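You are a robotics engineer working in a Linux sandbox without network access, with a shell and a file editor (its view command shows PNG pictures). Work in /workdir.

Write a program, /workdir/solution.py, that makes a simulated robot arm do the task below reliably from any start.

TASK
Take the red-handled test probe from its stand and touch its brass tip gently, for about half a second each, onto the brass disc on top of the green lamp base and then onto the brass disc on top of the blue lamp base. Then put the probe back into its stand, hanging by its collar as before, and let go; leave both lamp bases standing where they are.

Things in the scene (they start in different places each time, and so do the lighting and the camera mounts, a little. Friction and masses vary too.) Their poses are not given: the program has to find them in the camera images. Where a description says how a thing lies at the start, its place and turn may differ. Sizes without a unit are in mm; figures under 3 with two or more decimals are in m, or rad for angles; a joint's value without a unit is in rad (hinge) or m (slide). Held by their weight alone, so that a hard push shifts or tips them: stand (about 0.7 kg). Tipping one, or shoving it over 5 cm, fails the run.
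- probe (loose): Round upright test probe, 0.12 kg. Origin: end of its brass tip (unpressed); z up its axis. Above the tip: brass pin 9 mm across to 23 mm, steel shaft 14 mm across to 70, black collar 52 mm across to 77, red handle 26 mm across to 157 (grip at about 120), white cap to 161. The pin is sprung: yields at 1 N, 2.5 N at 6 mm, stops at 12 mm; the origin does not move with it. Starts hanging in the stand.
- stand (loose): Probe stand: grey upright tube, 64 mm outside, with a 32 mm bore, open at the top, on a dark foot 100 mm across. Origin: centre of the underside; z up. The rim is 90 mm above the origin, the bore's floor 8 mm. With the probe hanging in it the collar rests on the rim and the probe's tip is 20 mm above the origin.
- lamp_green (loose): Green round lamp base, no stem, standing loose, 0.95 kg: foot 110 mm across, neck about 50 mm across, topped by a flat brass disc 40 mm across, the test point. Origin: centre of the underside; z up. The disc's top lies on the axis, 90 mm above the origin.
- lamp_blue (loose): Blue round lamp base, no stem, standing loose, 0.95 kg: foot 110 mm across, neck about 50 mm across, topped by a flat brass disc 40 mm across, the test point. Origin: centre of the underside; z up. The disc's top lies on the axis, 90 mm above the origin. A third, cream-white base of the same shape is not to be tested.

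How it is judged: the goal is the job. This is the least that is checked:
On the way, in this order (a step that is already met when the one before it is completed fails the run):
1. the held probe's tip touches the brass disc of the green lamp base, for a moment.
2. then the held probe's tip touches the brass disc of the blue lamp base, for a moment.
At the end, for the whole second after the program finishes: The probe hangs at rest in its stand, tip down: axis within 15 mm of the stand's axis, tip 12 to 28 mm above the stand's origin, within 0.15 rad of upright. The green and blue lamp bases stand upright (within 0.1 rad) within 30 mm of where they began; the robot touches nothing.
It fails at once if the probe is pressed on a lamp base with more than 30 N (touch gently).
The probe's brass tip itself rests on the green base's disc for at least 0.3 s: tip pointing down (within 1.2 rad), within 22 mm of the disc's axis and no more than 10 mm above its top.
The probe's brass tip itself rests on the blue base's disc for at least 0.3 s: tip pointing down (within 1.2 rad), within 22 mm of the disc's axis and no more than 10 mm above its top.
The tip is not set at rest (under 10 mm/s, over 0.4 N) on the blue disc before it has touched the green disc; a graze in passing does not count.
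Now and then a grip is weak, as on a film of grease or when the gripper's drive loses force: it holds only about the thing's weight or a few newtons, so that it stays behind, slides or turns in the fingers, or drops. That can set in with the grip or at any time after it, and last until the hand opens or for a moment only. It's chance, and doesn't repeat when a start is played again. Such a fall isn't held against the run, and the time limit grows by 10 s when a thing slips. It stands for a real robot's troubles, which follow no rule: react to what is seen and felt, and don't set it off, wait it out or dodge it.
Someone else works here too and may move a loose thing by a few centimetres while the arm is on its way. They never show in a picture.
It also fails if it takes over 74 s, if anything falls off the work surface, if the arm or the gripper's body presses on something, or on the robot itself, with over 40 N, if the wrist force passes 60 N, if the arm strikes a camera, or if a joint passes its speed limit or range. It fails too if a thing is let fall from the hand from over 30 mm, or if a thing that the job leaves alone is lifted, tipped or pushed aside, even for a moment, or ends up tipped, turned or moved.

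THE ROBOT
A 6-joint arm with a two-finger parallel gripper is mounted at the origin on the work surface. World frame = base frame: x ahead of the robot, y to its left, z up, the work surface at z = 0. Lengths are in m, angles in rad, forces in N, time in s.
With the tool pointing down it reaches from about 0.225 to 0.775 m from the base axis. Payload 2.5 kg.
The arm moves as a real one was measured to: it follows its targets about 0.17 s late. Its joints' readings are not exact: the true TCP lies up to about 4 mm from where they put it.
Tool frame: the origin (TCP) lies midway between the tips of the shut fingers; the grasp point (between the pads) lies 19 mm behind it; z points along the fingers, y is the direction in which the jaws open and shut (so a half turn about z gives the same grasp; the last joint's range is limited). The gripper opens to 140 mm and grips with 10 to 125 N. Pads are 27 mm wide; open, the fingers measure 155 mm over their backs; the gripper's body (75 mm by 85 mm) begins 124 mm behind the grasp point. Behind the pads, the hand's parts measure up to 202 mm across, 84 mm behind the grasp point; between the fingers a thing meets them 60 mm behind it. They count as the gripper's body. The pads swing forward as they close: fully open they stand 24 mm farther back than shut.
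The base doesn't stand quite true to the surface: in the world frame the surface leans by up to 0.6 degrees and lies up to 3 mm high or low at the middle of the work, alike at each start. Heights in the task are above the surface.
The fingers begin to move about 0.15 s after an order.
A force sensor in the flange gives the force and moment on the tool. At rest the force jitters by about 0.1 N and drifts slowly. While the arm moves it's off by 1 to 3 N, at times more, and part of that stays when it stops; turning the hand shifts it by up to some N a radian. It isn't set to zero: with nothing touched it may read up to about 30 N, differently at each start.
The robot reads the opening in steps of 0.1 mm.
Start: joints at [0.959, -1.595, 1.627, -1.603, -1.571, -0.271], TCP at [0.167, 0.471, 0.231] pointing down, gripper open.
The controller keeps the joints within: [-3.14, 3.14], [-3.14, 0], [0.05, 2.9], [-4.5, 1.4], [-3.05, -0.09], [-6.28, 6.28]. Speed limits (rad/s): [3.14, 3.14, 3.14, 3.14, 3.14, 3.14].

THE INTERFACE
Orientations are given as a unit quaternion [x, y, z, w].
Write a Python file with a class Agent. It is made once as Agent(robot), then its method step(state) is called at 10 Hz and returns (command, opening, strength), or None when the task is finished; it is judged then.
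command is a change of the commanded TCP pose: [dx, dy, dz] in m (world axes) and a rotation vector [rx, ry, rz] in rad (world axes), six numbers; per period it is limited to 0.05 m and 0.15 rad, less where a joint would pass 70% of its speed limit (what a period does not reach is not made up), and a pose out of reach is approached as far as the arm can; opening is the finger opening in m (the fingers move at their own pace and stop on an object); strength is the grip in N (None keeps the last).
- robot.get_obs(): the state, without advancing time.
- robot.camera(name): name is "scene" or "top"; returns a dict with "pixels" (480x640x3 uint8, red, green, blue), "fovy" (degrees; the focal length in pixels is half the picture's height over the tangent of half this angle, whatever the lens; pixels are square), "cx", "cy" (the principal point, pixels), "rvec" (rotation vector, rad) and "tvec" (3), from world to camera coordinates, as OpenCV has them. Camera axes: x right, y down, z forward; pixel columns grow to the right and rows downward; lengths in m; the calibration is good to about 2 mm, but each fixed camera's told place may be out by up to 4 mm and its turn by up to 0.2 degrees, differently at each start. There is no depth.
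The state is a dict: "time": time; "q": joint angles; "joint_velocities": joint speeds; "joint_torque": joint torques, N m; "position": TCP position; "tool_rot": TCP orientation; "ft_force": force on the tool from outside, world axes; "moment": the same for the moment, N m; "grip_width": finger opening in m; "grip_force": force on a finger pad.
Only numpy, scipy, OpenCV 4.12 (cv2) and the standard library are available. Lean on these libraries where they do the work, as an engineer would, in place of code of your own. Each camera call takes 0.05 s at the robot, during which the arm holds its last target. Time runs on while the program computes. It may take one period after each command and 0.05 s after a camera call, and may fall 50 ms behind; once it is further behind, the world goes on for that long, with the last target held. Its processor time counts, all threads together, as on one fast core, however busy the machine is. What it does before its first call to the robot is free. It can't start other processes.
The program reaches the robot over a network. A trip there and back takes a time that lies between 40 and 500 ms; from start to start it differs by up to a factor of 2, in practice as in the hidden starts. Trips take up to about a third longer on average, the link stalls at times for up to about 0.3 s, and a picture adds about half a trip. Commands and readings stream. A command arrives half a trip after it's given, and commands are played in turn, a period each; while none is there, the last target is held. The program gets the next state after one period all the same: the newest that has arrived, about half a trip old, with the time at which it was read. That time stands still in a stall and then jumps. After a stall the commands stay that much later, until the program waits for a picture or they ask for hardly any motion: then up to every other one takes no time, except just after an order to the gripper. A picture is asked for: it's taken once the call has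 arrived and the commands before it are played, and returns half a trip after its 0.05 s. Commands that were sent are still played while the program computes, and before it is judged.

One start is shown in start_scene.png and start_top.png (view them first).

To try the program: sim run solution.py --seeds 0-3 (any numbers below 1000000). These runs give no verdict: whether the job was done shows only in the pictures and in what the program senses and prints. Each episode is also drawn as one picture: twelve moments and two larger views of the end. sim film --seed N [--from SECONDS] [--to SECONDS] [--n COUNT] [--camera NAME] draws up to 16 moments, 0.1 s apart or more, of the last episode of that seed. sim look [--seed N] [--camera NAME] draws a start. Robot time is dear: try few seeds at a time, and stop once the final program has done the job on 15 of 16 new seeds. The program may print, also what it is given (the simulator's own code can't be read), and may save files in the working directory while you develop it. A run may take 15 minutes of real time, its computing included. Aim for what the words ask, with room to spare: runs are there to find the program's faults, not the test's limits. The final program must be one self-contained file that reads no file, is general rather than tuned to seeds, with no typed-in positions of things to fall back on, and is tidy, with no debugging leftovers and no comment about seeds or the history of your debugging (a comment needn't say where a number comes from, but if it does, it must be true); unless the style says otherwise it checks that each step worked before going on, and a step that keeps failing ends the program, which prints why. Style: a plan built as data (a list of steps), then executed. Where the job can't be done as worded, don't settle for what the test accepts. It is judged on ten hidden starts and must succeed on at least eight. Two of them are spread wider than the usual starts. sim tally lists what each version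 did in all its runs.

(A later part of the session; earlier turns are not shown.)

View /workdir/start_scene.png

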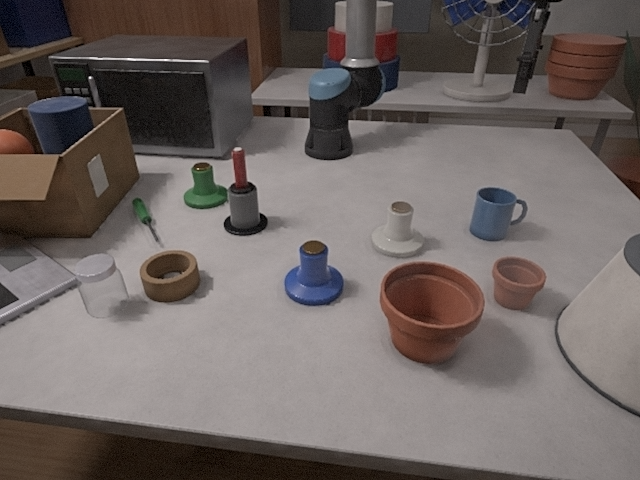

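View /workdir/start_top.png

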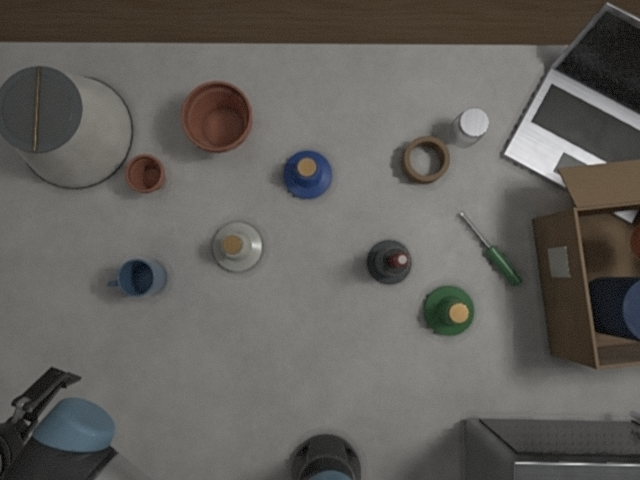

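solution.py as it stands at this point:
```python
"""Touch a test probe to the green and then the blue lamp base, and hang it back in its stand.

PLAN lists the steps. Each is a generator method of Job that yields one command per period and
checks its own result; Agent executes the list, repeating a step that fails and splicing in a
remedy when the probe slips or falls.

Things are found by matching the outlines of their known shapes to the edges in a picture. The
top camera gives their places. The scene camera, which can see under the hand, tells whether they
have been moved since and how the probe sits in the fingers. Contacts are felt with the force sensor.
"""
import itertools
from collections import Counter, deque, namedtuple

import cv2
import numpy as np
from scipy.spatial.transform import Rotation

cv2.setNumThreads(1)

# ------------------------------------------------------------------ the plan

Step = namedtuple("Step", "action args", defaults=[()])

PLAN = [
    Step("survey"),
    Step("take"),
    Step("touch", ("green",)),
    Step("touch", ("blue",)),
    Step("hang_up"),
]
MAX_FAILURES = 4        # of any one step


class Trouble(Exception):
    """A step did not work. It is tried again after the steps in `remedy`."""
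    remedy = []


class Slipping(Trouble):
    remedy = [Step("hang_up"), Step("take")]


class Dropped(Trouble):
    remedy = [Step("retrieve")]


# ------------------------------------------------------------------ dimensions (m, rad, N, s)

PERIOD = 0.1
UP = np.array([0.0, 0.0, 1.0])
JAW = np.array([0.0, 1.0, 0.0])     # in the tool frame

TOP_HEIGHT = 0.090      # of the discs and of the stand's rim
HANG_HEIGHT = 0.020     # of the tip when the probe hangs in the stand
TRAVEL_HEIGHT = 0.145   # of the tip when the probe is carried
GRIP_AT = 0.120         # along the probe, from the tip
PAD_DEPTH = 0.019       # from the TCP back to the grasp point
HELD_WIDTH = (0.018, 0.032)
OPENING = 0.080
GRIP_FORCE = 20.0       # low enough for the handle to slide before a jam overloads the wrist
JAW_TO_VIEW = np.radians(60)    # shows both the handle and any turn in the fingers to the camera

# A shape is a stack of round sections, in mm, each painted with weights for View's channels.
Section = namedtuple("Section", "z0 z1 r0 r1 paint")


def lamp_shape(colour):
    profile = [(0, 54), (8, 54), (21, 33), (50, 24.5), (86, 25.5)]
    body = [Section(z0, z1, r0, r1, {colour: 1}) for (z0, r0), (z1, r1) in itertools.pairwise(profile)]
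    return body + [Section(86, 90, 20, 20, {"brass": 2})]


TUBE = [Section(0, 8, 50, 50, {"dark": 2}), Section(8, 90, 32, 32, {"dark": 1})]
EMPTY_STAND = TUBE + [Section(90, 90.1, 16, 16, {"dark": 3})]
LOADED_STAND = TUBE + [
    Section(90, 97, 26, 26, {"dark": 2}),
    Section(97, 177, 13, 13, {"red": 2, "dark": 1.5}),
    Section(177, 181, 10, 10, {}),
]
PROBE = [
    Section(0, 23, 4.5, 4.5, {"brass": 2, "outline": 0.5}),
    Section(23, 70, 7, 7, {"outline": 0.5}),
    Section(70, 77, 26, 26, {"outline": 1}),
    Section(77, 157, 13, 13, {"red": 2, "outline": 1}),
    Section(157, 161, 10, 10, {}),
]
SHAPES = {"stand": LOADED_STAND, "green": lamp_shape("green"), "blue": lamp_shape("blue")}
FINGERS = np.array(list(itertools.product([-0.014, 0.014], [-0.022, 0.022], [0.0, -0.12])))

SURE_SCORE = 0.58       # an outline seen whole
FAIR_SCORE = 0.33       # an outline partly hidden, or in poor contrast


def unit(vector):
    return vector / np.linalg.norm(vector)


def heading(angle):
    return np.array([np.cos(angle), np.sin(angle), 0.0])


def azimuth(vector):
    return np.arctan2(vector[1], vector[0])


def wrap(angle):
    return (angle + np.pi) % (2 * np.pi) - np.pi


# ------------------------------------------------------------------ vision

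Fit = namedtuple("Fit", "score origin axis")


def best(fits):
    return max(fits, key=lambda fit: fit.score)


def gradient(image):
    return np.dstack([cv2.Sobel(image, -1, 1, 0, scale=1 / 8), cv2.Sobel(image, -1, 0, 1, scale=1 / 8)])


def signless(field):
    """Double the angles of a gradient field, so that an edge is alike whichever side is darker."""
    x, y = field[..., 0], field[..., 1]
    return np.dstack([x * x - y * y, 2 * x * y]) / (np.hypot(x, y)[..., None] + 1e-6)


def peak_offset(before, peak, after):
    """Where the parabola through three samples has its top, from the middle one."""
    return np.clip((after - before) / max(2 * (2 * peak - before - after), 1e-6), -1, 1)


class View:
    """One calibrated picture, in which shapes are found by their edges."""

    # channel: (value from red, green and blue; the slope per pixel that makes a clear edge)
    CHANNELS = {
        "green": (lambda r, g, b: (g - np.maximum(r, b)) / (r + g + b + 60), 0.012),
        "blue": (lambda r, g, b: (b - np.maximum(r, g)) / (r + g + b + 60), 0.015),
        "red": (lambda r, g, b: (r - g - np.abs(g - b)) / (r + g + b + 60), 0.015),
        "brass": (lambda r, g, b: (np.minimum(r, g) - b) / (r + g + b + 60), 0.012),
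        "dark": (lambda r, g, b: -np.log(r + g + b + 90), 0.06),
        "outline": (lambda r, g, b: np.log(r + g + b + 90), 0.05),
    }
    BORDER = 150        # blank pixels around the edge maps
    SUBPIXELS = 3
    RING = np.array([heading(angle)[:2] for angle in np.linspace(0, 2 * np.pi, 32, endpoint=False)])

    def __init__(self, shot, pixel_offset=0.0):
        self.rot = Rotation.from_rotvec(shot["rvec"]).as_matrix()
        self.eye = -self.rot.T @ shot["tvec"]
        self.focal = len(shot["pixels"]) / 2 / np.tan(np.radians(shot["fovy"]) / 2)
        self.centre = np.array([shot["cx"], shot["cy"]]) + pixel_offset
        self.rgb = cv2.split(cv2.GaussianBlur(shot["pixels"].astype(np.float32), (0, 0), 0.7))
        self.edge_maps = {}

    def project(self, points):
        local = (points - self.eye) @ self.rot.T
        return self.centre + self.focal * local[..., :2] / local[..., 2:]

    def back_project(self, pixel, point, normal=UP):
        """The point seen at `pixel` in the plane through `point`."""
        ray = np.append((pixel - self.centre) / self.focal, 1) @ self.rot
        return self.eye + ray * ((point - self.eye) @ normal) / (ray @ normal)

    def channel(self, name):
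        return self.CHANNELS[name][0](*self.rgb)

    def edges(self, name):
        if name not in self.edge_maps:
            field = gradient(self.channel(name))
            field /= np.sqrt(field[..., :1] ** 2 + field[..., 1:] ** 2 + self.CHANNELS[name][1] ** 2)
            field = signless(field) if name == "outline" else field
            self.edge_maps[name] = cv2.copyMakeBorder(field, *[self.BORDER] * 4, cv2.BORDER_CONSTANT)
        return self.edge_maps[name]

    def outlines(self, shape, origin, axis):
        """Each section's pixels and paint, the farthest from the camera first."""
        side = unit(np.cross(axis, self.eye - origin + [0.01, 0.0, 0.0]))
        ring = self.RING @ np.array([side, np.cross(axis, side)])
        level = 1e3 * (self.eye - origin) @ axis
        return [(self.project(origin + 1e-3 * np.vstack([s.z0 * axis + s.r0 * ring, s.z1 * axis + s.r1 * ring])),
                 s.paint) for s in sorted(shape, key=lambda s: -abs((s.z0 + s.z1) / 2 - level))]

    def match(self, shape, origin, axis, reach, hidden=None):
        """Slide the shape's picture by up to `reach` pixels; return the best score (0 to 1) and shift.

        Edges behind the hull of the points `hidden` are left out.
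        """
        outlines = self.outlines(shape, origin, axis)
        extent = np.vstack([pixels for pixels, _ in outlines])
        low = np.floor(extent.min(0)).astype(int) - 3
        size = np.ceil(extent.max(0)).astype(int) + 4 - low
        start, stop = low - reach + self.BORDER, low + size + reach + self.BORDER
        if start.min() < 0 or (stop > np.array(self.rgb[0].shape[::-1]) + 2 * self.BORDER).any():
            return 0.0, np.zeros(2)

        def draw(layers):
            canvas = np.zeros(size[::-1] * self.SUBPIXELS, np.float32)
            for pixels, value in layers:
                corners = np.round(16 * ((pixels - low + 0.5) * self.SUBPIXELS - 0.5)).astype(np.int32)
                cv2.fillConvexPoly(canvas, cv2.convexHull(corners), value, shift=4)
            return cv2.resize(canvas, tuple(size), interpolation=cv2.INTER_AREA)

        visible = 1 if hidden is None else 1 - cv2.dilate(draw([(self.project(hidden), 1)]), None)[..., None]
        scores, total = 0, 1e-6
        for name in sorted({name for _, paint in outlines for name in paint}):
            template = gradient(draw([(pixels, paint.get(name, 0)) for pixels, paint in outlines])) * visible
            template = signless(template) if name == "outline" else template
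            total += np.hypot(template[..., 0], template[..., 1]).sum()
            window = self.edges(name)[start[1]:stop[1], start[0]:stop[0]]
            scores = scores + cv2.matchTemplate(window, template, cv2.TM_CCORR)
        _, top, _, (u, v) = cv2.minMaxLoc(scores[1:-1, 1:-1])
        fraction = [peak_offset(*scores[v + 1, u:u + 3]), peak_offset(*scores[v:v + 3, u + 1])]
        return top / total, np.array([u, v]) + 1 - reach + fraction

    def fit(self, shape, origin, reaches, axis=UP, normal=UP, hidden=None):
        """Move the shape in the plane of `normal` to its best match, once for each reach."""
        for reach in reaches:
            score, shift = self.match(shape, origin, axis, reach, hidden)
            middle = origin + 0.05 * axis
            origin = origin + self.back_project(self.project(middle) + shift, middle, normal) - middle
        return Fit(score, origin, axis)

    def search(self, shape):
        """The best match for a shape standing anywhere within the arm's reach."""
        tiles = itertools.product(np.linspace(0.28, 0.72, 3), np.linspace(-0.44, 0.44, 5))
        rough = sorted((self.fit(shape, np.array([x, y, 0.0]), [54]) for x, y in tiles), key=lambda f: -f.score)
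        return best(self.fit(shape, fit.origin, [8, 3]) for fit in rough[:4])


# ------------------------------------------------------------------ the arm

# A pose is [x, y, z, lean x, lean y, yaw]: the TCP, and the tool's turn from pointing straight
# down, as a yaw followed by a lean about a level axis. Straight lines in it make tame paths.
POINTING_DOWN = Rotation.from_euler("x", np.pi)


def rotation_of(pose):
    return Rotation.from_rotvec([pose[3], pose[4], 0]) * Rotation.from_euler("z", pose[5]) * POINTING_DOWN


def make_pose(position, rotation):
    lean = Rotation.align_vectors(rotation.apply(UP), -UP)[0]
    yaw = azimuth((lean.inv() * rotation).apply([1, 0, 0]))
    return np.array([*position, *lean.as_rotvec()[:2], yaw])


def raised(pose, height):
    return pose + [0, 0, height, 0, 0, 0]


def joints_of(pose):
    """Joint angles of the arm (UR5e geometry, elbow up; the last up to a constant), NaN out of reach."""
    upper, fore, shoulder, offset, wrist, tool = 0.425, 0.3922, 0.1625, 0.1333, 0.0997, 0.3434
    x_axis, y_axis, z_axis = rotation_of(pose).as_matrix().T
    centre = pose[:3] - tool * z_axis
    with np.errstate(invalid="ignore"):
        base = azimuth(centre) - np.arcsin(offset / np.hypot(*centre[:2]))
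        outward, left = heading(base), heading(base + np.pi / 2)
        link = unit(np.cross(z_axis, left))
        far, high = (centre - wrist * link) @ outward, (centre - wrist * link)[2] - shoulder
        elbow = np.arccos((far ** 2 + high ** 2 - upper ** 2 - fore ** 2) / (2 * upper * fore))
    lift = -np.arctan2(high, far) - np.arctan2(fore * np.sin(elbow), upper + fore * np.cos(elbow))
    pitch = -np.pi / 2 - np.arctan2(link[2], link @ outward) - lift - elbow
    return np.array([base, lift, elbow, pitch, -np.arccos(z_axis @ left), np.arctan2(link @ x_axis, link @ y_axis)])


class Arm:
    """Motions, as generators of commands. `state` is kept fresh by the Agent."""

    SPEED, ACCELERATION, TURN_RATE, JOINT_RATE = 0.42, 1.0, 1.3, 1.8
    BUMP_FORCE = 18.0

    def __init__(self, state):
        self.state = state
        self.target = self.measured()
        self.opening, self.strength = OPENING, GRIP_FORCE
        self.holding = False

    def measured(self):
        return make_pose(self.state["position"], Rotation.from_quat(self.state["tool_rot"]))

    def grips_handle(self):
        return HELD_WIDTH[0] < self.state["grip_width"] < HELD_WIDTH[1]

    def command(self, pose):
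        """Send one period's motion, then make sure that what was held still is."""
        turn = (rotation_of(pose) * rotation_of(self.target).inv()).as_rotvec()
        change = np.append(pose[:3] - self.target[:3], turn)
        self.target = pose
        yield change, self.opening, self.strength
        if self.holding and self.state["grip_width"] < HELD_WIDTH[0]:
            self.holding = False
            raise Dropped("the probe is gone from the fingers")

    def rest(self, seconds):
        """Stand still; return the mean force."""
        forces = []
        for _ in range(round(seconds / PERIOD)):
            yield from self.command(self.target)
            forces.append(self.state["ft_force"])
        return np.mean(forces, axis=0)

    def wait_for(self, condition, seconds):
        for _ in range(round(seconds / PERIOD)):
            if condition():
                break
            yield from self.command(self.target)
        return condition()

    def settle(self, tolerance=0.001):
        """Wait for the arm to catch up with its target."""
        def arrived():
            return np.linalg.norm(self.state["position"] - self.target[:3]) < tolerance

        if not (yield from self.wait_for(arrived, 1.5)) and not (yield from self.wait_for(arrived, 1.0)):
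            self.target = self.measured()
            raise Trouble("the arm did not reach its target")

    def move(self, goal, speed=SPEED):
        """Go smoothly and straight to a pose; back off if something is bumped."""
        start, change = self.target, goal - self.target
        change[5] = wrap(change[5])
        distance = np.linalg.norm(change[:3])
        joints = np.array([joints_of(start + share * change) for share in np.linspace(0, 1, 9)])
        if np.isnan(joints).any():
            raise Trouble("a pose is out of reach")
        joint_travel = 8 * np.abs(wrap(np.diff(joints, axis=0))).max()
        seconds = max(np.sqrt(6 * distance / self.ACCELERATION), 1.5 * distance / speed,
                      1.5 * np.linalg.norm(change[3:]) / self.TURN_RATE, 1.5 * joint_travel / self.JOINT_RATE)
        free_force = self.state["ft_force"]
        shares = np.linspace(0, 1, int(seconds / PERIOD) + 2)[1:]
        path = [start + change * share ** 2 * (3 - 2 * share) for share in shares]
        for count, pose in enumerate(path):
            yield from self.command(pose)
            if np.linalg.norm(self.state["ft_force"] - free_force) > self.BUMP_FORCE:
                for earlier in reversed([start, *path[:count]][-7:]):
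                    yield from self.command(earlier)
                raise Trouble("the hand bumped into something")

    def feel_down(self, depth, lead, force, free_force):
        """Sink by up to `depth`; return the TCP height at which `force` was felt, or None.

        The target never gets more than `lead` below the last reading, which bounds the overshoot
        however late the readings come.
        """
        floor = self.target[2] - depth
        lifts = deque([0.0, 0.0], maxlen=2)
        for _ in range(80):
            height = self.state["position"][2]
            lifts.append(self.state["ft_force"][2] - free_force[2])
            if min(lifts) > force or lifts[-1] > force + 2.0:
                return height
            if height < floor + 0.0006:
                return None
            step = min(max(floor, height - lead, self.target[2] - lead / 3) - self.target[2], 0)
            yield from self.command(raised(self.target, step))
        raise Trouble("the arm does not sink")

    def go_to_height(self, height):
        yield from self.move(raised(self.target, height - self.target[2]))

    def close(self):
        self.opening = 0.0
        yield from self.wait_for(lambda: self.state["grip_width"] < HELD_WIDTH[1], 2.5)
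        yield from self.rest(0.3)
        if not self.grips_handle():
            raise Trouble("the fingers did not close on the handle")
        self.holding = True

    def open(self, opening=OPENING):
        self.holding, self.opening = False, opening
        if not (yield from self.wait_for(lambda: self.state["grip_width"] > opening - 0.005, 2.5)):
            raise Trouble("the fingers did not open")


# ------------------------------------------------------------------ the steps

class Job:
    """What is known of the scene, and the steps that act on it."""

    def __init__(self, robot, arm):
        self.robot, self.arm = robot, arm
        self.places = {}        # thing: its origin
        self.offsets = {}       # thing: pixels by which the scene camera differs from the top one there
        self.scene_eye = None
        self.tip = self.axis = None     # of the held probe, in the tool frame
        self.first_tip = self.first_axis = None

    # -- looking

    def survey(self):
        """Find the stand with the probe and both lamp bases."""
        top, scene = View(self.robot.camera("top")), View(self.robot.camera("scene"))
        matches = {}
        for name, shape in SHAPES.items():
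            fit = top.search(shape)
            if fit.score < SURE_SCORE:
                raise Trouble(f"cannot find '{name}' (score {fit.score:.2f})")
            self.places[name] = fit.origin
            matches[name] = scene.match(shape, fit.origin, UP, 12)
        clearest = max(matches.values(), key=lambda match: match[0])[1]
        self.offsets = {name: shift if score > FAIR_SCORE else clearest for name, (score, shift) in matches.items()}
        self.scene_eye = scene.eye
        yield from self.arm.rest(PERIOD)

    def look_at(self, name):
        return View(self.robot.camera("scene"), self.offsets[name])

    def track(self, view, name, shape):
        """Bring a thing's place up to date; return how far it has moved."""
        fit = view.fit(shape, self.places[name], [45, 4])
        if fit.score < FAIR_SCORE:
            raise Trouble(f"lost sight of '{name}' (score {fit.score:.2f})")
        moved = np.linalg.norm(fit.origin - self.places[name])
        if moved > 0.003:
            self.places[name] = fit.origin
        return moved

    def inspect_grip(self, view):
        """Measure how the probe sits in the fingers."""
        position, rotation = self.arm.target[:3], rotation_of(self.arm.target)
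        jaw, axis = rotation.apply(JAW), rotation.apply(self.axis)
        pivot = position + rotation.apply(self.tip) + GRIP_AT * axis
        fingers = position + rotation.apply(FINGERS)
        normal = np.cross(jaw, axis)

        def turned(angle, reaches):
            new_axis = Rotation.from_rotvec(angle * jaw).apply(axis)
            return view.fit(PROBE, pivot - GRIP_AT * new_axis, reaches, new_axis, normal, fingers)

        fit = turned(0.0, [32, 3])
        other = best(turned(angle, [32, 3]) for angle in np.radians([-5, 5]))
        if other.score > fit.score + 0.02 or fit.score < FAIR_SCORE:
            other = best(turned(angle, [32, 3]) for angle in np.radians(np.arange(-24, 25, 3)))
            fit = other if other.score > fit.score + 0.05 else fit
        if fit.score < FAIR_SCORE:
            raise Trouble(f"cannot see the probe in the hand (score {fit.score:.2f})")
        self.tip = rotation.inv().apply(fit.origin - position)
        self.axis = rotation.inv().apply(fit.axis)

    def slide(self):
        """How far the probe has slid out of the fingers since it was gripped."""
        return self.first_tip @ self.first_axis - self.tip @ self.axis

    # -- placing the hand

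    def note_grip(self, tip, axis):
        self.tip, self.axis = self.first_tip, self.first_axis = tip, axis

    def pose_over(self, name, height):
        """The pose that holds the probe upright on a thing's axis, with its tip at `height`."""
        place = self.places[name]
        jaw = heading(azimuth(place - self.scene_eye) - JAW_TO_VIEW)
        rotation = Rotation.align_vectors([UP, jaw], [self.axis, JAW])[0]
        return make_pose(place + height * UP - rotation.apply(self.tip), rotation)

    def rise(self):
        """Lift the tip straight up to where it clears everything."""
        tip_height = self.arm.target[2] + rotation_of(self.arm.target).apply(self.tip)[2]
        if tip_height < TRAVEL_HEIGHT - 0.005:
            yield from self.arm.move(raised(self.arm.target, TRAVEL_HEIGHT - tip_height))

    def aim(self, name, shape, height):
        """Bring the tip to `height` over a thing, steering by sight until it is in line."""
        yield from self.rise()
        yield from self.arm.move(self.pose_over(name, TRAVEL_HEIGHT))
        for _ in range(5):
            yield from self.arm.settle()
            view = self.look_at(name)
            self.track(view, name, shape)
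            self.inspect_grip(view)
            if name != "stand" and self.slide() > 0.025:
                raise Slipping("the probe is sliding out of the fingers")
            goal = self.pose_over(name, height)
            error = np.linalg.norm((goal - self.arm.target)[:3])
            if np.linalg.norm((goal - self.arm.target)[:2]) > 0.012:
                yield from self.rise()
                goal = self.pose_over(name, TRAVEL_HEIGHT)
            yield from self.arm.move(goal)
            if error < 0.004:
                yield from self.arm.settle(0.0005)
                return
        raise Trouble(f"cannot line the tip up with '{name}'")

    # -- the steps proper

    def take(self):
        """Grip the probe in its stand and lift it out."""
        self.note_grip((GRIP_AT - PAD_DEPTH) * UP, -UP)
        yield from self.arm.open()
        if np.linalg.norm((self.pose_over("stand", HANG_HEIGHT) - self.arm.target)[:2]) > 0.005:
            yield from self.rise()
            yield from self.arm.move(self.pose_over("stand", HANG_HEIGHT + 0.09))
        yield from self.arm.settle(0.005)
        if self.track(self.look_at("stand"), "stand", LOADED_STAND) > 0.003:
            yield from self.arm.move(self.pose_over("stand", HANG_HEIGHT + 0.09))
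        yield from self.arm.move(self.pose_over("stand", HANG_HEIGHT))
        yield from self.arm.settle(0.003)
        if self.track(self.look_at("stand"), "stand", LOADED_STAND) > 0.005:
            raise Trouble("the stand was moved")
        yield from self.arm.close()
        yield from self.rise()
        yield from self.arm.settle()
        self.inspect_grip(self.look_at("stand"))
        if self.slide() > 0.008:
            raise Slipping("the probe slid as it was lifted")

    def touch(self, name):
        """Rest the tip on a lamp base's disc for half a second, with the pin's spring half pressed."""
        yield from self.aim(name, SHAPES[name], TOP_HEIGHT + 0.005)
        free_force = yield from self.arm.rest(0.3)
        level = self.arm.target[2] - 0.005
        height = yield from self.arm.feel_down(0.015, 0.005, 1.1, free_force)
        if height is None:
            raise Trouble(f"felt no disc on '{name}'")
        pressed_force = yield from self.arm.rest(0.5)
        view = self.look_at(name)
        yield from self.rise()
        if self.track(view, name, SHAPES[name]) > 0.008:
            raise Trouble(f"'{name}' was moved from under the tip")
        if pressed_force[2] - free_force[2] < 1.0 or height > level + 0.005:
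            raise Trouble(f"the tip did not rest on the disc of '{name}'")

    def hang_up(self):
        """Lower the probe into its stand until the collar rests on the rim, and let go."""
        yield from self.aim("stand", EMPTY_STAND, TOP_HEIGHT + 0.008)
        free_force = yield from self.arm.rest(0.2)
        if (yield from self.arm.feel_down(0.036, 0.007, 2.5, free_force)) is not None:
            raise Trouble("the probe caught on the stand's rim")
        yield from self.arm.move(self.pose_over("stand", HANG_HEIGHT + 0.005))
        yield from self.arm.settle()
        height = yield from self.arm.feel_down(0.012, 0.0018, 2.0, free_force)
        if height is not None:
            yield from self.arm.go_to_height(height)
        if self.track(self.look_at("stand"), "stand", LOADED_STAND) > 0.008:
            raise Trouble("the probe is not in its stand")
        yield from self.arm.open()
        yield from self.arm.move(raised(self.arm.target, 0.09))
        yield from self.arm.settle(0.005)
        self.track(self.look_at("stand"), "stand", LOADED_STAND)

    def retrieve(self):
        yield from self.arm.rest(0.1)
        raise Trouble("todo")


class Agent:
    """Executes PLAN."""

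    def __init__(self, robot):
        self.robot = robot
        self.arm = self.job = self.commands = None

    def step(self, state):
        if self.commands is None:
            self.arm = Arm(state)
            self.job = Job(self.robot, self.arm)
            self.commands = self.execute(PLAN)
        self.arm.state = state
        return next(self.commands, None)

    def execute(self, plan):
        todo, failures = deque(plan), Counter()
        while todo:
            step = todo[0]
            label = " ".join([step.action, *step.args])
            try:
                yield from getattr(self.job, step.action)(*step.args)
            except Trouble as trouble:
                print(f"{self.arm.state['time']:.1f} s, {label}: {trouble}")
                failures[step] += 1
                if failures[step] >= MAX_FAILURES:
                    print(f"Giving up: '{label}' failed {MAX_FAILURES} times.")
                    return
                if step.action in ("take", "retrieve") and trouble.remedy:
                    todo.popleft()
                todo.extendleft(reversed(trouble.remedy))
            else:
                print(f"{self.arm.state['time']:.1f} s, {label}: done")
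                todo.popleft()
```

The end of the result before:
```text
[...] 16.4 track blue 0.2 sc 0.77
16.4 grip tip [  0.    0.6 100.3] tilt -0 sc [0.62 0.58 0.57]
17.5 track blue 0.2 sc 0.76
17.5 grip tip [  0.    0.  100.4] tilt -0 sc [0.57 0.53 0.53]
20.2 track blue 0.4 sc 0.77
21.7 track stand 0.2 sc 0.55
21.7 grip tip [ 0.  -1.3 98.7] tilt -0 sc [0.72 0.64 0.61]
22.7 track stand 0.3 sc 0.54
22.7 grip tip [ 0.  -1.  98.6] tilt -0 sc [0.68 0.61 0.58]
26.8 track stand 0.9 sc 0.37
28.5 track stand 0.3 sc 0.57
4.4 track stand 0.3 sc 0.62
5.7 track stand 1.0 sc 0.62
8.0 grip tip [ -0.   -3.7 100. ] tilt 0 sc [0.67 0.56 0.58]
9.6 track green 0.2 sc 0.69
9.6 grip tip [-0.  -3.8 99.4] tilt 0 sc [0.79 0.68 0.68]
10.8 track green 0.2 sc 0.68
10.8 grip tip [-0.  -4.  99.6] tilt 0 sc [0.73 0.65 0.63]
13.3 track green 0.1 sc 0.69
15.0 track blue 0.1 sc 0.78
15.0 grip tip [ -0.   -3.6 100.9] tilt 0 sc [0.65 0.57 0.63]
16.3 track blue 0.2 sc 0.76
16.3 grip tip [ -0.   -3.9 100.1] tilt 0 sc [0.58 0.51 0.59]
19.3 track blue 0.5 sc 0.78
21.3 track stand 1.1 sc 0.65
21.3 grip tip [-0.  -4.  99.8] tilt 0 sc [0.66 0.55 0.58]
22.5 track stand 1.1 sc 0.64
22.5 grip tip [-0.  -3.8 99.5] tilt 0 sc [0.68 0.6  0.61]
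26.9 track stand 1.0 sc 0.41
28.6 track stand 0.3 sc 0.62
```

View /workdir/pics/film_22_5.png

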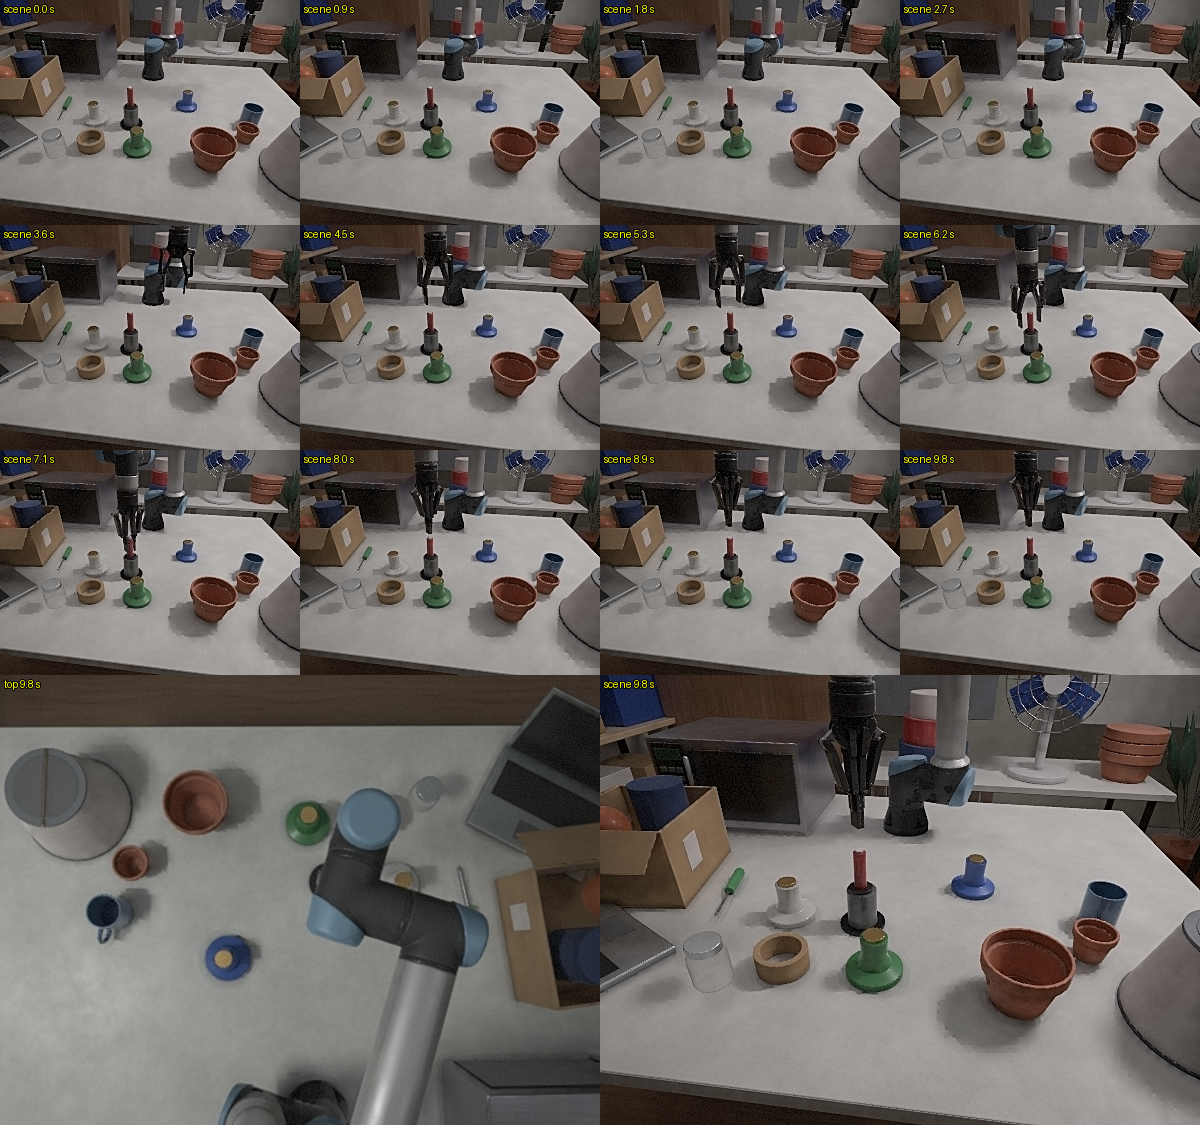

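```bash
cd /workdir; python3 - <<'E'
s=open('solution.py').read()
def rep(a,b):
    global s
    assert s.count(a)==1,(s.count(a),a)
    s=s.replace(a,b)
a=s.index('Step = namedtuple'); b=s.index('# ------------------------------------------------------------------ dimensions')
s=s[:a]+'''Step = namedtuple("Step", "action args needs_probe", defaults=[(), False])

PLAN = [
    Step("survey"),
    Step("take"),
    Step("touch", ("green",), needs_probe=True),
    Step("touch", ("blue",), needs_probe=True),
    Step("hang_up"),
]
MAX_FAILURES = 4        # of any one step


class Trouble(Exception):
    """A step did not work. It is tried again after the steps in `remedy`."""

    def __init__(self, reason, *remedy):
        super().__init__(reason)
        self.remedy = remedy


'''+s[b:]
rep('''raise Dropped("the probe is gone from the fingers")''','''raise Trouble("the probe is gone from the fingers", Step("retrieve"))
        if self.holding and self.state["grip_force"] < 0.4 * GRIP_FORCE:
            self.strength = FULL_FORCE
        elif self.state["grip_force"] > 3 * GRIP_FORCE or not self.holding:
            self.strength = GRIP_FORCE''')
rep('''"""Send one period's motion, then make sure that what was held still is."""''','''"""Send one period's motion, then watch the grip: squeeze harder for as long as it is weak."""''')
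rep('''JAW_TO_VIEW = np.radians(60)    # shows both the handle and any turn in the fingers to the camera
''','''FULL_FORCE = 125.0
JAW_TO_VIEW = np.radians(120)   # shows both the handle and any turn in the fingers to the camera
FLOOR_OPENING = 0.054   # for a probe that lies on the surface
MAX_LEAN = np.radians(76)       # of the hand, while it holds the probe upright
CLUTTER_HEIGHT = 0.13   # assumed for anything unknown on the surface
''')
rep('''SHAPES = {"stand"''','''HANDLE = [Section(77, 157, 13, 13, {"red": 1})]
SHAPES = {"stand"''')
rep('''def lamp_shape(colour):''','''def lamp_shape(channel):''')
rep('''{colour: 1}''','''{channel: 1}''')
rep('''FINGERS = np.array(list(itertools.product([-0.014, 0.014], [-0.022, 0.022], [0.0, -0.12])))
''','''WHITE_LAMP = lamp_shape("outline")

# In the tool frame: the corners of the shut fingers, and points all over the hand at FLOOR_OPENING.
FINGERS = np.array(list(itertools.product([-0.014, 0.014], [-0.022, 0.022], [0.0, -0.12])))
HAND = np.array([
    (x * half_x, y * half_y, -back)
    for half_x, half_y, backs in [(0.0135, 0.037, [0.0, 0.02, 0.04]), (0.018, 0.052, [0.06, 0.08]),
                                  (0.020, 0.075, [0.10, 0.12]), (0.040, 0.045, [0.14, 0.18, 0.22])]
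    for back in backs for x in (-1, 0, 1) for y in (-1, -0.7, 0, 0.7, 1)])
''')
rep('''        return self.centre + self.focal * local[..., :2] / local[..., 2:]
''','''        return self.centre + self.focal * local[..., :2] / local[..., 2:]
''')
rep('''

# ------------------------------------------------------------------ the arm
''','''

def lying_probe(handle, yaw, pitch):
    """Origin and axis of a probe that rests on the surface with its handle's middle above `handle`."""
    axis = np.cos(pitch) * heading(yaw) + np.sin(pitch) * UP
    origin = handle - GRIP_AT * axis
    origin[2] = -1e-3 * min(z * axis[2] - s.r0 * np.cos(pitch) for s in PROBE for z in (s.z0, s.z1))
    return origin, axis


def find_fallen_probe(top, scene, first_top):
    """Fit the probe where the top picture has turned red; the scene picture decides how it slopes."""
    def fit_at(handle, yaw, pitch, reaches):
        origin, axis = lying_probe(handle, yaw, pitch)
        return top.fit(PROBE, origin, reaches, axis)

    def seen_by_both(fit):
        return fit.score + scene.match(PROBE, fit.origin, fit.axis, 4)[0]

    on_handle, on_tip = np.radians([-9, 17])
    redness = cv2.GaussianBlur(top.channel("red") - first_top.channel("red"), (0, 0), 4)
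    for _ in range(3):
        pixel = cv2.minMaxLoc(redness)[3]
        cv2.circle(redness, pixel, 30, -1.0, cv2.FILLED)
        handle = top.back_project(np.array(pixel), 0.02 * UP)
        fit = best(fit_at(handle, yaw, 0.0, [16]) for yaw in np.radians(np.arange(0, 360, 10)))
        handle, rough_yaw = fit.origin + GRIP_AT * fit.axis, azimuth(fit.axis)
        slopes = [best(fit_at(handle, yaw, pitch, [10]) for yaw in rough_yaw + np.radians(np.arange(-8, 9, 2)))
                  for pitch in [on_handle, on_tip, *np.radians([-25, 4, 32, 47, 62])]]
        fit = max(slopes, key=seen_by_both)
        if fit.score > FAIR_SCORE + 0.1:
            return fit
    return None


def obstacle_heights(top, solids, probe, points):
    """The height of what stands under each point: known solids exactly, other colour as clutter."""
    colour, dark = np.ptp(top.rgb, axis=0) / (sum(top.rgb) + 60), sum(top.rgb) < 0.4 * np.median(sum(top.rgb))
    clutter = ((colour > 0.07) | dark).astype(np.uint8)
    for shape, origin, axis in [(shape, origin, UP) for shape, origin in solids] + [(PROBE, probe.origin, probe.axis)]:
        for pixels, _ in top.outlines(shape, origin, axis):
            hull = cv2.convexHull(pixels.round().astype(np.int32))
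            cv2.fillConvexPoly(clutter, hull, 0)
            cv2.polylines(clutter, [hull], True, 0, 7)
    clutter = cv2.dilate(cv2.morphologyEx(clutter, cv2.MORPH_OPEN, np.ones((3, 3))), np.ones((5, 5)))
    pixels = top.project(points).astype(np.float32)
    heights = CLUTTER_HEIGHT * cv2.remap(clutter, pixels, None, cv2.INTER_NEAREST)
    for shape, origin in solids:
        distance = 1e3 * np.linalg.norm((points - origin)[..., :2], axis=-1) - 3
        for s in shape:
            slope = np.interp(distance, [min(s.r1, s.r0 - 1), s.r0], [s.z1, s.z0], right=0)
            heights = np.maximum(heights, 1e-3 * slope)
    return heights


# ------------------------------------------------------------------ the arm
''')
rep('''class Arm:
''','''def reachable(pose):
    """Whether the arm takes this pose with its joints well inside their ranges."""
    joints = joints_of(pose)[1:5]
    return bool(np.all((joints > [-3.0, 0.3, -4.2, -2.95]) & (joints < [-0.15, 2.55, 0.3, -0.19])))


class Arm:
''')
rep('''    def open(self, opening=OPENING):
        self.holding, self.opening = False, opening
        if not (yield from self.wait_for(lambda: self.state["grip_width"] > opening - 0.005, 2.5)):''','''    def open(self, opening=OPENING):
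        self.holding, self.opening, self.strength = False, opening, GRIP_FORCE
        if not (yield from self.wait_for(lambda: self.state["grip_width"] > opening - 0.005, 2.5)):''')
a=s.index('class Job:')
s=s[:a]+'''class Job:
    """What is known of the scene, and the steps that act on it."""

    def __init__(self, robot, arm):
        self.robot, self.arm = robot, arm
        self.places = {}        # thing: its origin
        self.offsets = {}       # thing: pixels by which the scene camera differs from the top one there
        self.clarity = {}       # thing: its score in the scene camera when it was located
        self.first_top = self.scene_eye = None
        self.tip = self.axis = None     # of the held probe, in the tool frame
        self.gripped_length = None      # from the TCP to the tip, along the probe, when it was gripped
        self.lean_sign = 0              # nonzero while the hand holds the probe at a slant
        self.nudges = itertools.cycle([0.008, -0.008, 0.0])
        self.nudge = 0.0                # along the line of sight, where the camera judges worst
        self.parks = itertools.cycle([np.array([0.27, 0.03, 0.26, 0, 0, 0.6]), arm.target])

    # -- looking

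    def look_at(self, name):
        return View(self.robot.camera("scene"), self.offsets[name])

    def locate(self, top, scene, name, shape):
        fit = top.search(shape)
        if fit.score < SURE_SCORE:
            raise Trouble(f"cannot find '{name}' (score {fit.score:.2f})")
        self.places[name] = fit.origin
        self.clarity[name], shift = scene.match(shape, fit.origin, UP, 12)
        self.offsets[name] = shift if self.clarity[name] > FAIR_SCORE else self.offsets.get("stand", np.zeros(2))

    def stand_shape(self):
        return EMPTY_STAND if self.arm.holding else LOADED_STAND

    def track(self, view, name, shape):
        """Bring a thing's place up to date from the scene camera; return how far it has moved."""
        fingers = self.arm.target[:3] + rotation_of(self.arm.target).apply(FINGERS) if self.arm.holding else None
        near = view.fit(shape, self.places[name], [3], hidden=fingers)
        far = view.fit(shape, self.places[name], [45, 4], hidden=fingers)
        fit = far if far.score > near.score + 0.05 else near
        if fit.score < 0.5 * self.clarity[name]:
            raise Trouble(f"lost sight of '{name}' (score {fit.score:.2f})", Step("relocate", (name,)))
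        moved = np.linalg.norm(fit.origin - self.places[name])
        if moved < 0.003 or fit.score < FAIR_SCORE:
            return 0.0
        self.places[name] = fit.origin
        return moved

    def probe_in_stand(self, view):
        return view.match(HANDLE, self.places["stand"] + HANG_HEIGHT * UP, UP, 7)[0] > SURE_SCORE

    def inspect_grip(self, view):
        """Measure how the probe sits in the fingers."""
        position, rotation = self.arm.target[:3], rotation_of(self.arm.target)
        jaw, axis = rotation.apply(JAW), rotation.apply(self.axis)
        pivot = position + rotation.apply(self.tip) + GRIP_AT * axis
        fingers = position + rotation.apply(FINGERS)
        # An upright grip is off only along the probe and along the jaws, a slanted one in any direction.
        normal = unit((pivot - view.eye) * [1, 1, 0]) if self.lean_sign else np.cross(jaw, axis)

        def turned(angle):
            new_axis = Rotation.from_rotvec(angle * jaw).apply(axis)
            return view.fit(PROBE, pivot - GRIP_AT * new_axis, [32, 3], new_axis, normal, fingers)

        fit = turned(0.0)
        if fit.score < SURE_SCORE - 0.1 or best(map(turned, np.radians([-4, 4]))).score > fit.score + 0.02:
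            other = best(map(turned, np.radians(np.arange(-30, 31, 3))))
            fit = other if other.score > fit.score + 0.04 else fit
        if fit.score < FAIR_SCORE:
            raise Trouble(f"cannot see the probe in the hand (score {fit.score:.2f})")
        self.tip = rotation.inv().apply(fit.origin - position)
        self.axis = rotation.inv().apply(fit.axis)

    def note_grip(self, tip, axis, slanted=False):
        self.tip, self.axis = tip, axis
        self.gripped_length = -tip @ axis
        self.lean_sign = np.sign(axis[0]) if slanted else 0

    def slide(self):
        """How far the probe has slid out of the fingers since it was gripped."""
        return -self.tip @ self.axis - self.gripped_length

    # -- placing the hand

    def pose_over(self, name, height):
        """The pose that holds the probe upright on a thing's axis, with its tip at `height`."""
        place = self.places[name]
        sight = azimuth(place - self.scene_eye)
        if self.lean_sign:      # lean around the base, to the left, where the wrist is free
            jaw = self.lean_sign * heading(azimuth(place) + 0.3)
        else:
            jaw = heading(sight + JAW_TO_VIEW)
        rotation = Rotation.align_vectors([UP, jaw], [self.axis, JAW])[0]
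        tip = place + height * UP + self.nudge * heading(sight)
        return make_pose(tip - rotation.apply(self.tip), rotation)

    def rise(self):
        """Go straight up to where the hand, and the probe if it is held, clear everything."""
        height = TRAVEL_HEIGHT + (np.linalg.norm(self.tip) if self.arm.holding else 0.065)
        if self.arm.target[2] < height - 0.005:
            yield from self.arm.go_to_height(height)

    def park(self):
        """Get out of the top camera's way, to another place each time."""
        yield from self.rise()
        yield from self.arm.move(next(self.parks))
        yield from self.arm.settle(0.005)

    def aim(self, name, shape, height):
        """Bring the tip to `height` over a thing, steering by sight until it is in line."""
        yield from self.rise()
        yield from self.arm.move(self.pose_over(name, TRAVEL_HEIGHT))
        for _ in range(5):
            yield from self.arm.settle()
            view = self.look_at(name)
            self.track(view, name, shape)
            self.inspect_grip(view)
            if name != "stand" and self.slide() > 0.025:
                raise Trouble("the probe is sliding out of the fingers", Step("hang_up"))
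            goal = self.pose_over(name, height)
            error = goal - self.arm.target
            if np.linalg.norm(error[:2]) > 0.012:
                yield from self.rise()
                goal = self.pose_over(name, TRAVEL_HEIGHT)
            yield from self.arm.move(goal)
            if np.linalg.norm(error[:3]) < 0.004:
                yield from self.arm.settle(0.0005)
                return
        raise Trouble(f"cannot line the tip up with '{name}'")

    def choose_grasp(self, probe, top):
        """The pose for gripping a fallen probe, and the TCP height below which it may meet something.

        The hand leans toward the probe's cap, so that it can hold the probe upright afterwards.
        """
        toward_cap = heading(azimuth(probe.axis))
        jaw = np.cross(UP, toward_cap)
        jaw *= np.sign(jaw @ rotation_of(self.arm.target).apply(JAW))
        options = []
        for lean, along in itertools.product(np.radians(np.arange(50, -1, -5)), [0.125, 0.112, 0.138]):
            fingers = -np.cos(lean) * UP - np.sin(lean) * toward_cap
            position = probe.origin + along * probe.axis + PAD_DEPTH * fingers
            position += fingers * min(position[2] - 0.0135 * np.sin(lean) - 0.003, 0) / np.cos(lean)
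            pose = make_pose(position, Rotation.align_vectors([fingers, jaw], [UP, JAW])[0])
            slant = np.arccos(-fingers @ probe.axis)
            if slant < MAX_LEAN and reachable(pose) and reachable(raised(pose, 0.24)):
                options.append((pose, slant))
        if not options:
            raise Trouble("the fallen probe is out of reach")
        solids = [(SHAPES["green"], self.places["green"]), (SHAPES["blue"], self.places["blue"]),
                  (WHITE_LAMP, top.search(WHITE_LAMP).origin), (TUBE, self.places["stand"])]
        points = np.array([pose[:3] + rotation_of(pose).apply(HAND) for pose, _ in options])
        overlaps = np.maximum(obstacle_heights(top, solids, probe, points) - points[..., 2], 0)
        choice = np.argmin(overlaps.sum(axis=1) + [0.01 * abs(slant - 0.9) for _, slant in options])
        return options[choice][0], overlaps[choice].max()

    # -- the steps

    def survey(self):
        """Find the stand with the probe and both lamp bases."""
        top, scene = View(self.robot.camera("top")), View(self.robot.camera("scene"))
        self.first_top, self.scene_eye = top, scene.eye
        yield from self.arm.rest(PERIOD)
        for name, shape in SHAPES.items():
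            self.locate(top, scene, name, shape)

    def relocate(self, name):
        """Find a thing again from above."""
        yield from self.park()
        top, scene = View(self.robot.camera("top")), View(self.robot.camera("scene"))
        self.locate(top, scene, name, self.stand_shape() if name == "stand" else SHAPES[name])

    def take(self):
        """Grip the probe in its stand and lift it out."""
        if self.arm.holding:
            return
        self.note_grip((GRIP_AT - PAD_DEPTH) * UP, -UP)
        self.nudge = 0.0
        yield from self.arm.open()
        yield from self.rise()
        yield from self.arm.move(self.pose_over("stand", HANG_HEIGHT + 0.09))
        yield from self.arm.settle(0.005)
        view = self.look_at("stand")
        if self.track(view, "stand", LOADED_STAND):
            yield from self.arm.move(self.pose_over("stand", HANG_HEIGHT + 0.09))
        if not self.probe_in_stand(view):
            raise Trouble("the probe is not in its stand", Step("retrieve"))
        yield from self.arm.move(self.pose_over("stand", HANG_HEIGHT))
        yield from self.arm.settle(0.003)
        if self.track(self.look_at("stand"), "stand", LOADED_STAND) > 0.005:
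            raise Trouble("the stand was moved")
        yield from self.arm.close()
        yield from self.rise()
        yield from self.arm.settle()
        self.inspect_grip(self.look_at("stand"))
        if self.slide() > 0.008:
            raise Trouble("the probe slid as it was lifted", Step("hang_up"))

    def touch(self, name):
        """Rest the tip on a lamp base's disc for half a second, with the pin's spring half pressed."""
        self.nudge = 0.0
        yield from self.aim(name, SHAPES[name], TOP_HEIGHT + 0.005)
        free_force = yield from self.arm.rest(0.3)
        if (yield from self.arm.feel_down(0.020, 0.0045, 1.3, free_force)) is None:
            raise Trouble(f"felt no disc on '{name}'")
        yield from self.arm.rest(0.1)
        pressed_force = yield from self.arm.rest(0.3)
        view = self.look_at(name)
        yield from self.rise()
        if self.track(view, name, SHAPES[name]) > 0.008:
            raise Trouble(f"'{name}' was moved from under the tip")
        if pressed_force[2] - free_force[2] < 1.3:
            raise Trouble(f"the tip did not rest on the disc of '{name}'")

    def hang_up(self):
        """Lower the probe into its stand until the collar rests on the rim, and let go."""
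        if self.arm.holding:
            yield from self.aim("stand", EMPTY_STAND, TOP_HEIGHT + 0.008)
            free_force = yield from self.arm.rest(0.2)
            if (yield from self.arm.feel_down(0.036, 0.007, 2.5, free_force)) is not None:
                self.nudge = next(self.nudges)
                raise Trouble("the probe caught on the stand's rim")
            yield from self.arm.move(self.pose_over("stand", HANG_HEIGHT + 0.005))
            yield from self.arm.settle()
            seat = yield from self.arm.feel_down(0.014, 0.0018, 2.0, free_force)
            if seat is not None:
                yield from self.arm.go_to_height(seat)
            if self.track(self.look_at("stand"), "stand", LOADED_STAND) > 0.010:
                raise Trouble("the stand was moved")
            yield from self.arm.open()
        yield from self.rise()
        yield from self.arm.settle(0.005)
        view = self.look_at("stand")
        self.track(view, "stand", LOADED_STAND)
        if not self.probe_in_stand(view):
            raise Trouble("the probe is not in its stand", Step("retrieve"))

    def retrieve(self):
        """After a fall: see whether the probe is in its stand, and if not, pick it up."""
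        if self.arm.holding:
            return
        yield from self.arm.open(FLOOR_OPENING)
        yield from self.rise()
        if self.probe_in_stand(self.look_at("stand")):
            return
        yield from self.park()
        probe, top = yield from self.watch_fallen_probe()
        grasp, overlap = self.choose_grasp(probe, top)
        yield from self.arm.move(raised(grasp, 0.21 - grasp[2]))
        yield from self.arm.move(raised(grasp, 0.012 + overlap))
        yield from self.arm.settle()
        free_force = yield from self.arm.rest(0.2)
        floor = yield from self.arm.feel_down(0.017 + overlap, 0.0025, 2.5, free_force)
        if floor is not None:
            if floor > grasp[2] + 0.009:
                raise Trouble("something is in the way of the fingers")
            yield from self.arm.go_to_height(floor + 0.004)
            yield from self.arm.settle()
        yield from self.arm.close()
        to_tool = rotation_of(grasp).inv()
        self.note_grip(to_tool.apply(probe.origin - grasp[:3]), to_tool.apply(probe.axis), slanted=True)
        yield from self.rise()

    def watch_fallen_probe(self):
        """Wait until the probe lies still; return its fit and the top picture."""
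        for _ in range(5):
            top = View(self.robot.camera("top"))
            probe = find_fallen_probe(top, self.look_at("stand"), self.first_top)
            if probe is None:
                raise Trouble("cannot find the fallen probe")
            yield from self.arm.rest(0.2)
            score, shift = View(self.robot.camera("top")).match(PROBE, probe.origin, probe.axis, 6)
            if score > probe.score - 0.1 and np.linalg.norm(shift) < 1.0:
                return probe, top
        raise Trouble("the fallen probe does not come to rest")


class Agent:
    """Executes PLAN."""

    def __init__(self, robot):
        self.robot = robot
        self.arm = self.job = self.commands = None

    def step(self, state):
        if self.commands is None:
            self.arm = Arm(state)
            self.job = Job(self.robot, self.arm)
            self.commands = self.execute(PLAN)
        self.arm.state = state
        return next(self.commands, None)

    def execute(self, plan):
        todo, failures = deque(plan), Counter()
        while todo:
            if todo[0].needs_probe and not self.arm.holding:
                todo.appendleft(Step("take"))
            step = todo[0]
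            label = " ".join([step.action, *step.args])
            try:
                yield from getattr(self.job, step.action)(*step.args)
            except Trouble as trouble:
                print(f"{self.arm.state['time']:.1f} s, {label}: {trouble}")
                failures[step] += 1
                if failures[step] >= MAX_FAILURES:
                    print(f"Giving up: '{label}' failed {MAX_FAILURES} times.")
                    return
                todo.extendleft(reversed(trouble.remedy))
            else:
                print(f"{self.arm.state['time']:.1f} s, {label}: done")
                todo.popleft()
'''
open('solution.py','w').write(s)
E
cat >> devtail.py <<'E'
_wrap(Job,'probe_in_stand',lambda s,a,r:'in stand %.2f'%a[0].match(HANDLE, s.places["stand"] + HANG_HEIGHT * UP, UP, 7)[0])
_wrap(Job,'choose_grasp',lambda s,a,r:'fallen sc %.2f org %s yaw %.0f pitch %.0f grasp %s lean %.0f overlap %.0f'%(a[0].score,(a[0].origin*1e3).round(),np.degrees(azimuth(a[0].axis)),np.degrees(np.arcsin(a[0].axis[2])),(r[0][:3]*1e3).round(),np.degrees(np.hypot(*r[0][3:5])),r[1]*1e3))
E
cat > droptail.py <<'E'
class Agent(Agent):
    """Opens the fingers for a moment at some point of the carry, to exercise the recovery."""
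    t0=None; n=0
    def tamper(s,st,c):
        if s.t0 is None and s.arm.holding:
            s.t0=st['time']+2.2+np.random.default_rng(int(abs(s.job.places['green'][0])*1e6)).uniform(0,13)
        if s.t0 and st['time']>s.t0 and s.n<3:
            if s.n==0: print('forced drop at %.1f'%st['time'])
            s.n+=1; return c[0],0.034,c[2]
        return c
E
cat solution.py devtail.py > dev.py; cat dev.py droptail.py > drop.py
python3 - <<'E'
import pickle,glob,numpy as np
from solution import *
for f in sorted(glob.glob('data/*')):
    d=pickle.load(open(f,'rb')); x=View(d['top']).search(WHITE_LAMP); print(round(float(x.score),2),x.origin.round(3))
E
sim run drop.py --seeds 7-10
```

```text
0.87 [ 0.559 -0.317  0.   ]
0.86 [ 0.405 -0.252  0.   ]
0.84 [0.52  0.286 0.   ]
0.84 [0.474 0.32  0.   ]
0.86 [ 0.427 -0.324  0.   ]
0.79 [ 0.613 -0.005  0.   ]
0.86 [ 0.465 -0.251  0.   ]
0.86 [0.367 0.21  0.   ]
0.82 [ 0.412 -0.252  0.   ]
0.85 [ 0.597 -0.004  0.   ]
0.85 [ 0.403 -0.202  0.   ]
0.82 [ 0.712 -0.094  0.   ]
seed 7: ran (30.15 s, 0.11 s of it while the program computed)
  peaks (forces smoothed over 0.04 s; joint_speed as a share of its limit): {'wrist_N': 18.22, 'joint_speed': 0.33}
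  printed:
    0.5 s, survey: done
    6.4 s, take: done
    forced drop at 11.2
    12.5 s, touch green: done
    18.4 s, touch blue: done
    28.5 s, hang_up: done
    /workdir/logs/r13496.pkl grip force [  0.   19.7 121.5] max moved 0.0
seed 8: ran (39.76 s, 0.3 s of it while the program computed)
  peaks (forces smoothed over 0.04 s; joint_speed as a share of its limit): {'wrist_N': 19.08, 'joint_speed': 0.39}
  printed:
    0.4 s, survey: done
    6.1 s, take: done
    11.3 s, touch green: done
    16.4 s, touch blue: done
    forced drop at 16.7
    17.3 s, hang_up: the probe is gone from the fingers
    27.0 s, retrieve: the hand bumped into something
    27.0 s, retrieve: done
    38.3 s, hang_up: done
    /workdir/logs/r13497.pkl grip force [ 0.  19.4 19.8] max moved 0.0
seed 9: ran (30.38 s, 0.11 s of it while the program computed)
  peaks (forces smoothed over 0.04 s; joint_speed as a share of its limit): {'wrist_N': 15.54, 'joint_speed': 0.33}
  printed:
    0.4 s, survey: done
    6.9 s, take: done
    forced drop at 11.2
    13.3 s, touch green: done
    19.3 s, touch blue: done
    28.9 s, hang_up: done
    /workdir/logs/r13501.pkl grip force [  0.   20.5 120.9] max moved 0.0
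seed 10: ran (28.41 s, 0.11 s of it while the program computed)
  peaks (forces smoothed over 0.04 s; joint_speed as a share of its limit): {'wrist_N': 12.07, 'joint_speed': 0.33}
  printed:
    0.4 s, survey: done
    6.8 s, take: done
    12.2 s, touch green: done
    forced drop at 15.3
    17.7 s, touch blue: done
    26.9 s, hang_up: done
    /workdir/logs/r13500.pkl grip force [ 0.  22.1 22.2] max moved 0.0
seed 7 drawn, picture: /workdir/pics/film_26_7.png
seed 8 drawn, picture: /workdir/pics/film_26_8.png
seed 9 drawn, picture: /workdir/pics/film_26_9.png
seed 10 drawn, picture: /workdir/pics/film_26_10.png
4 run
```

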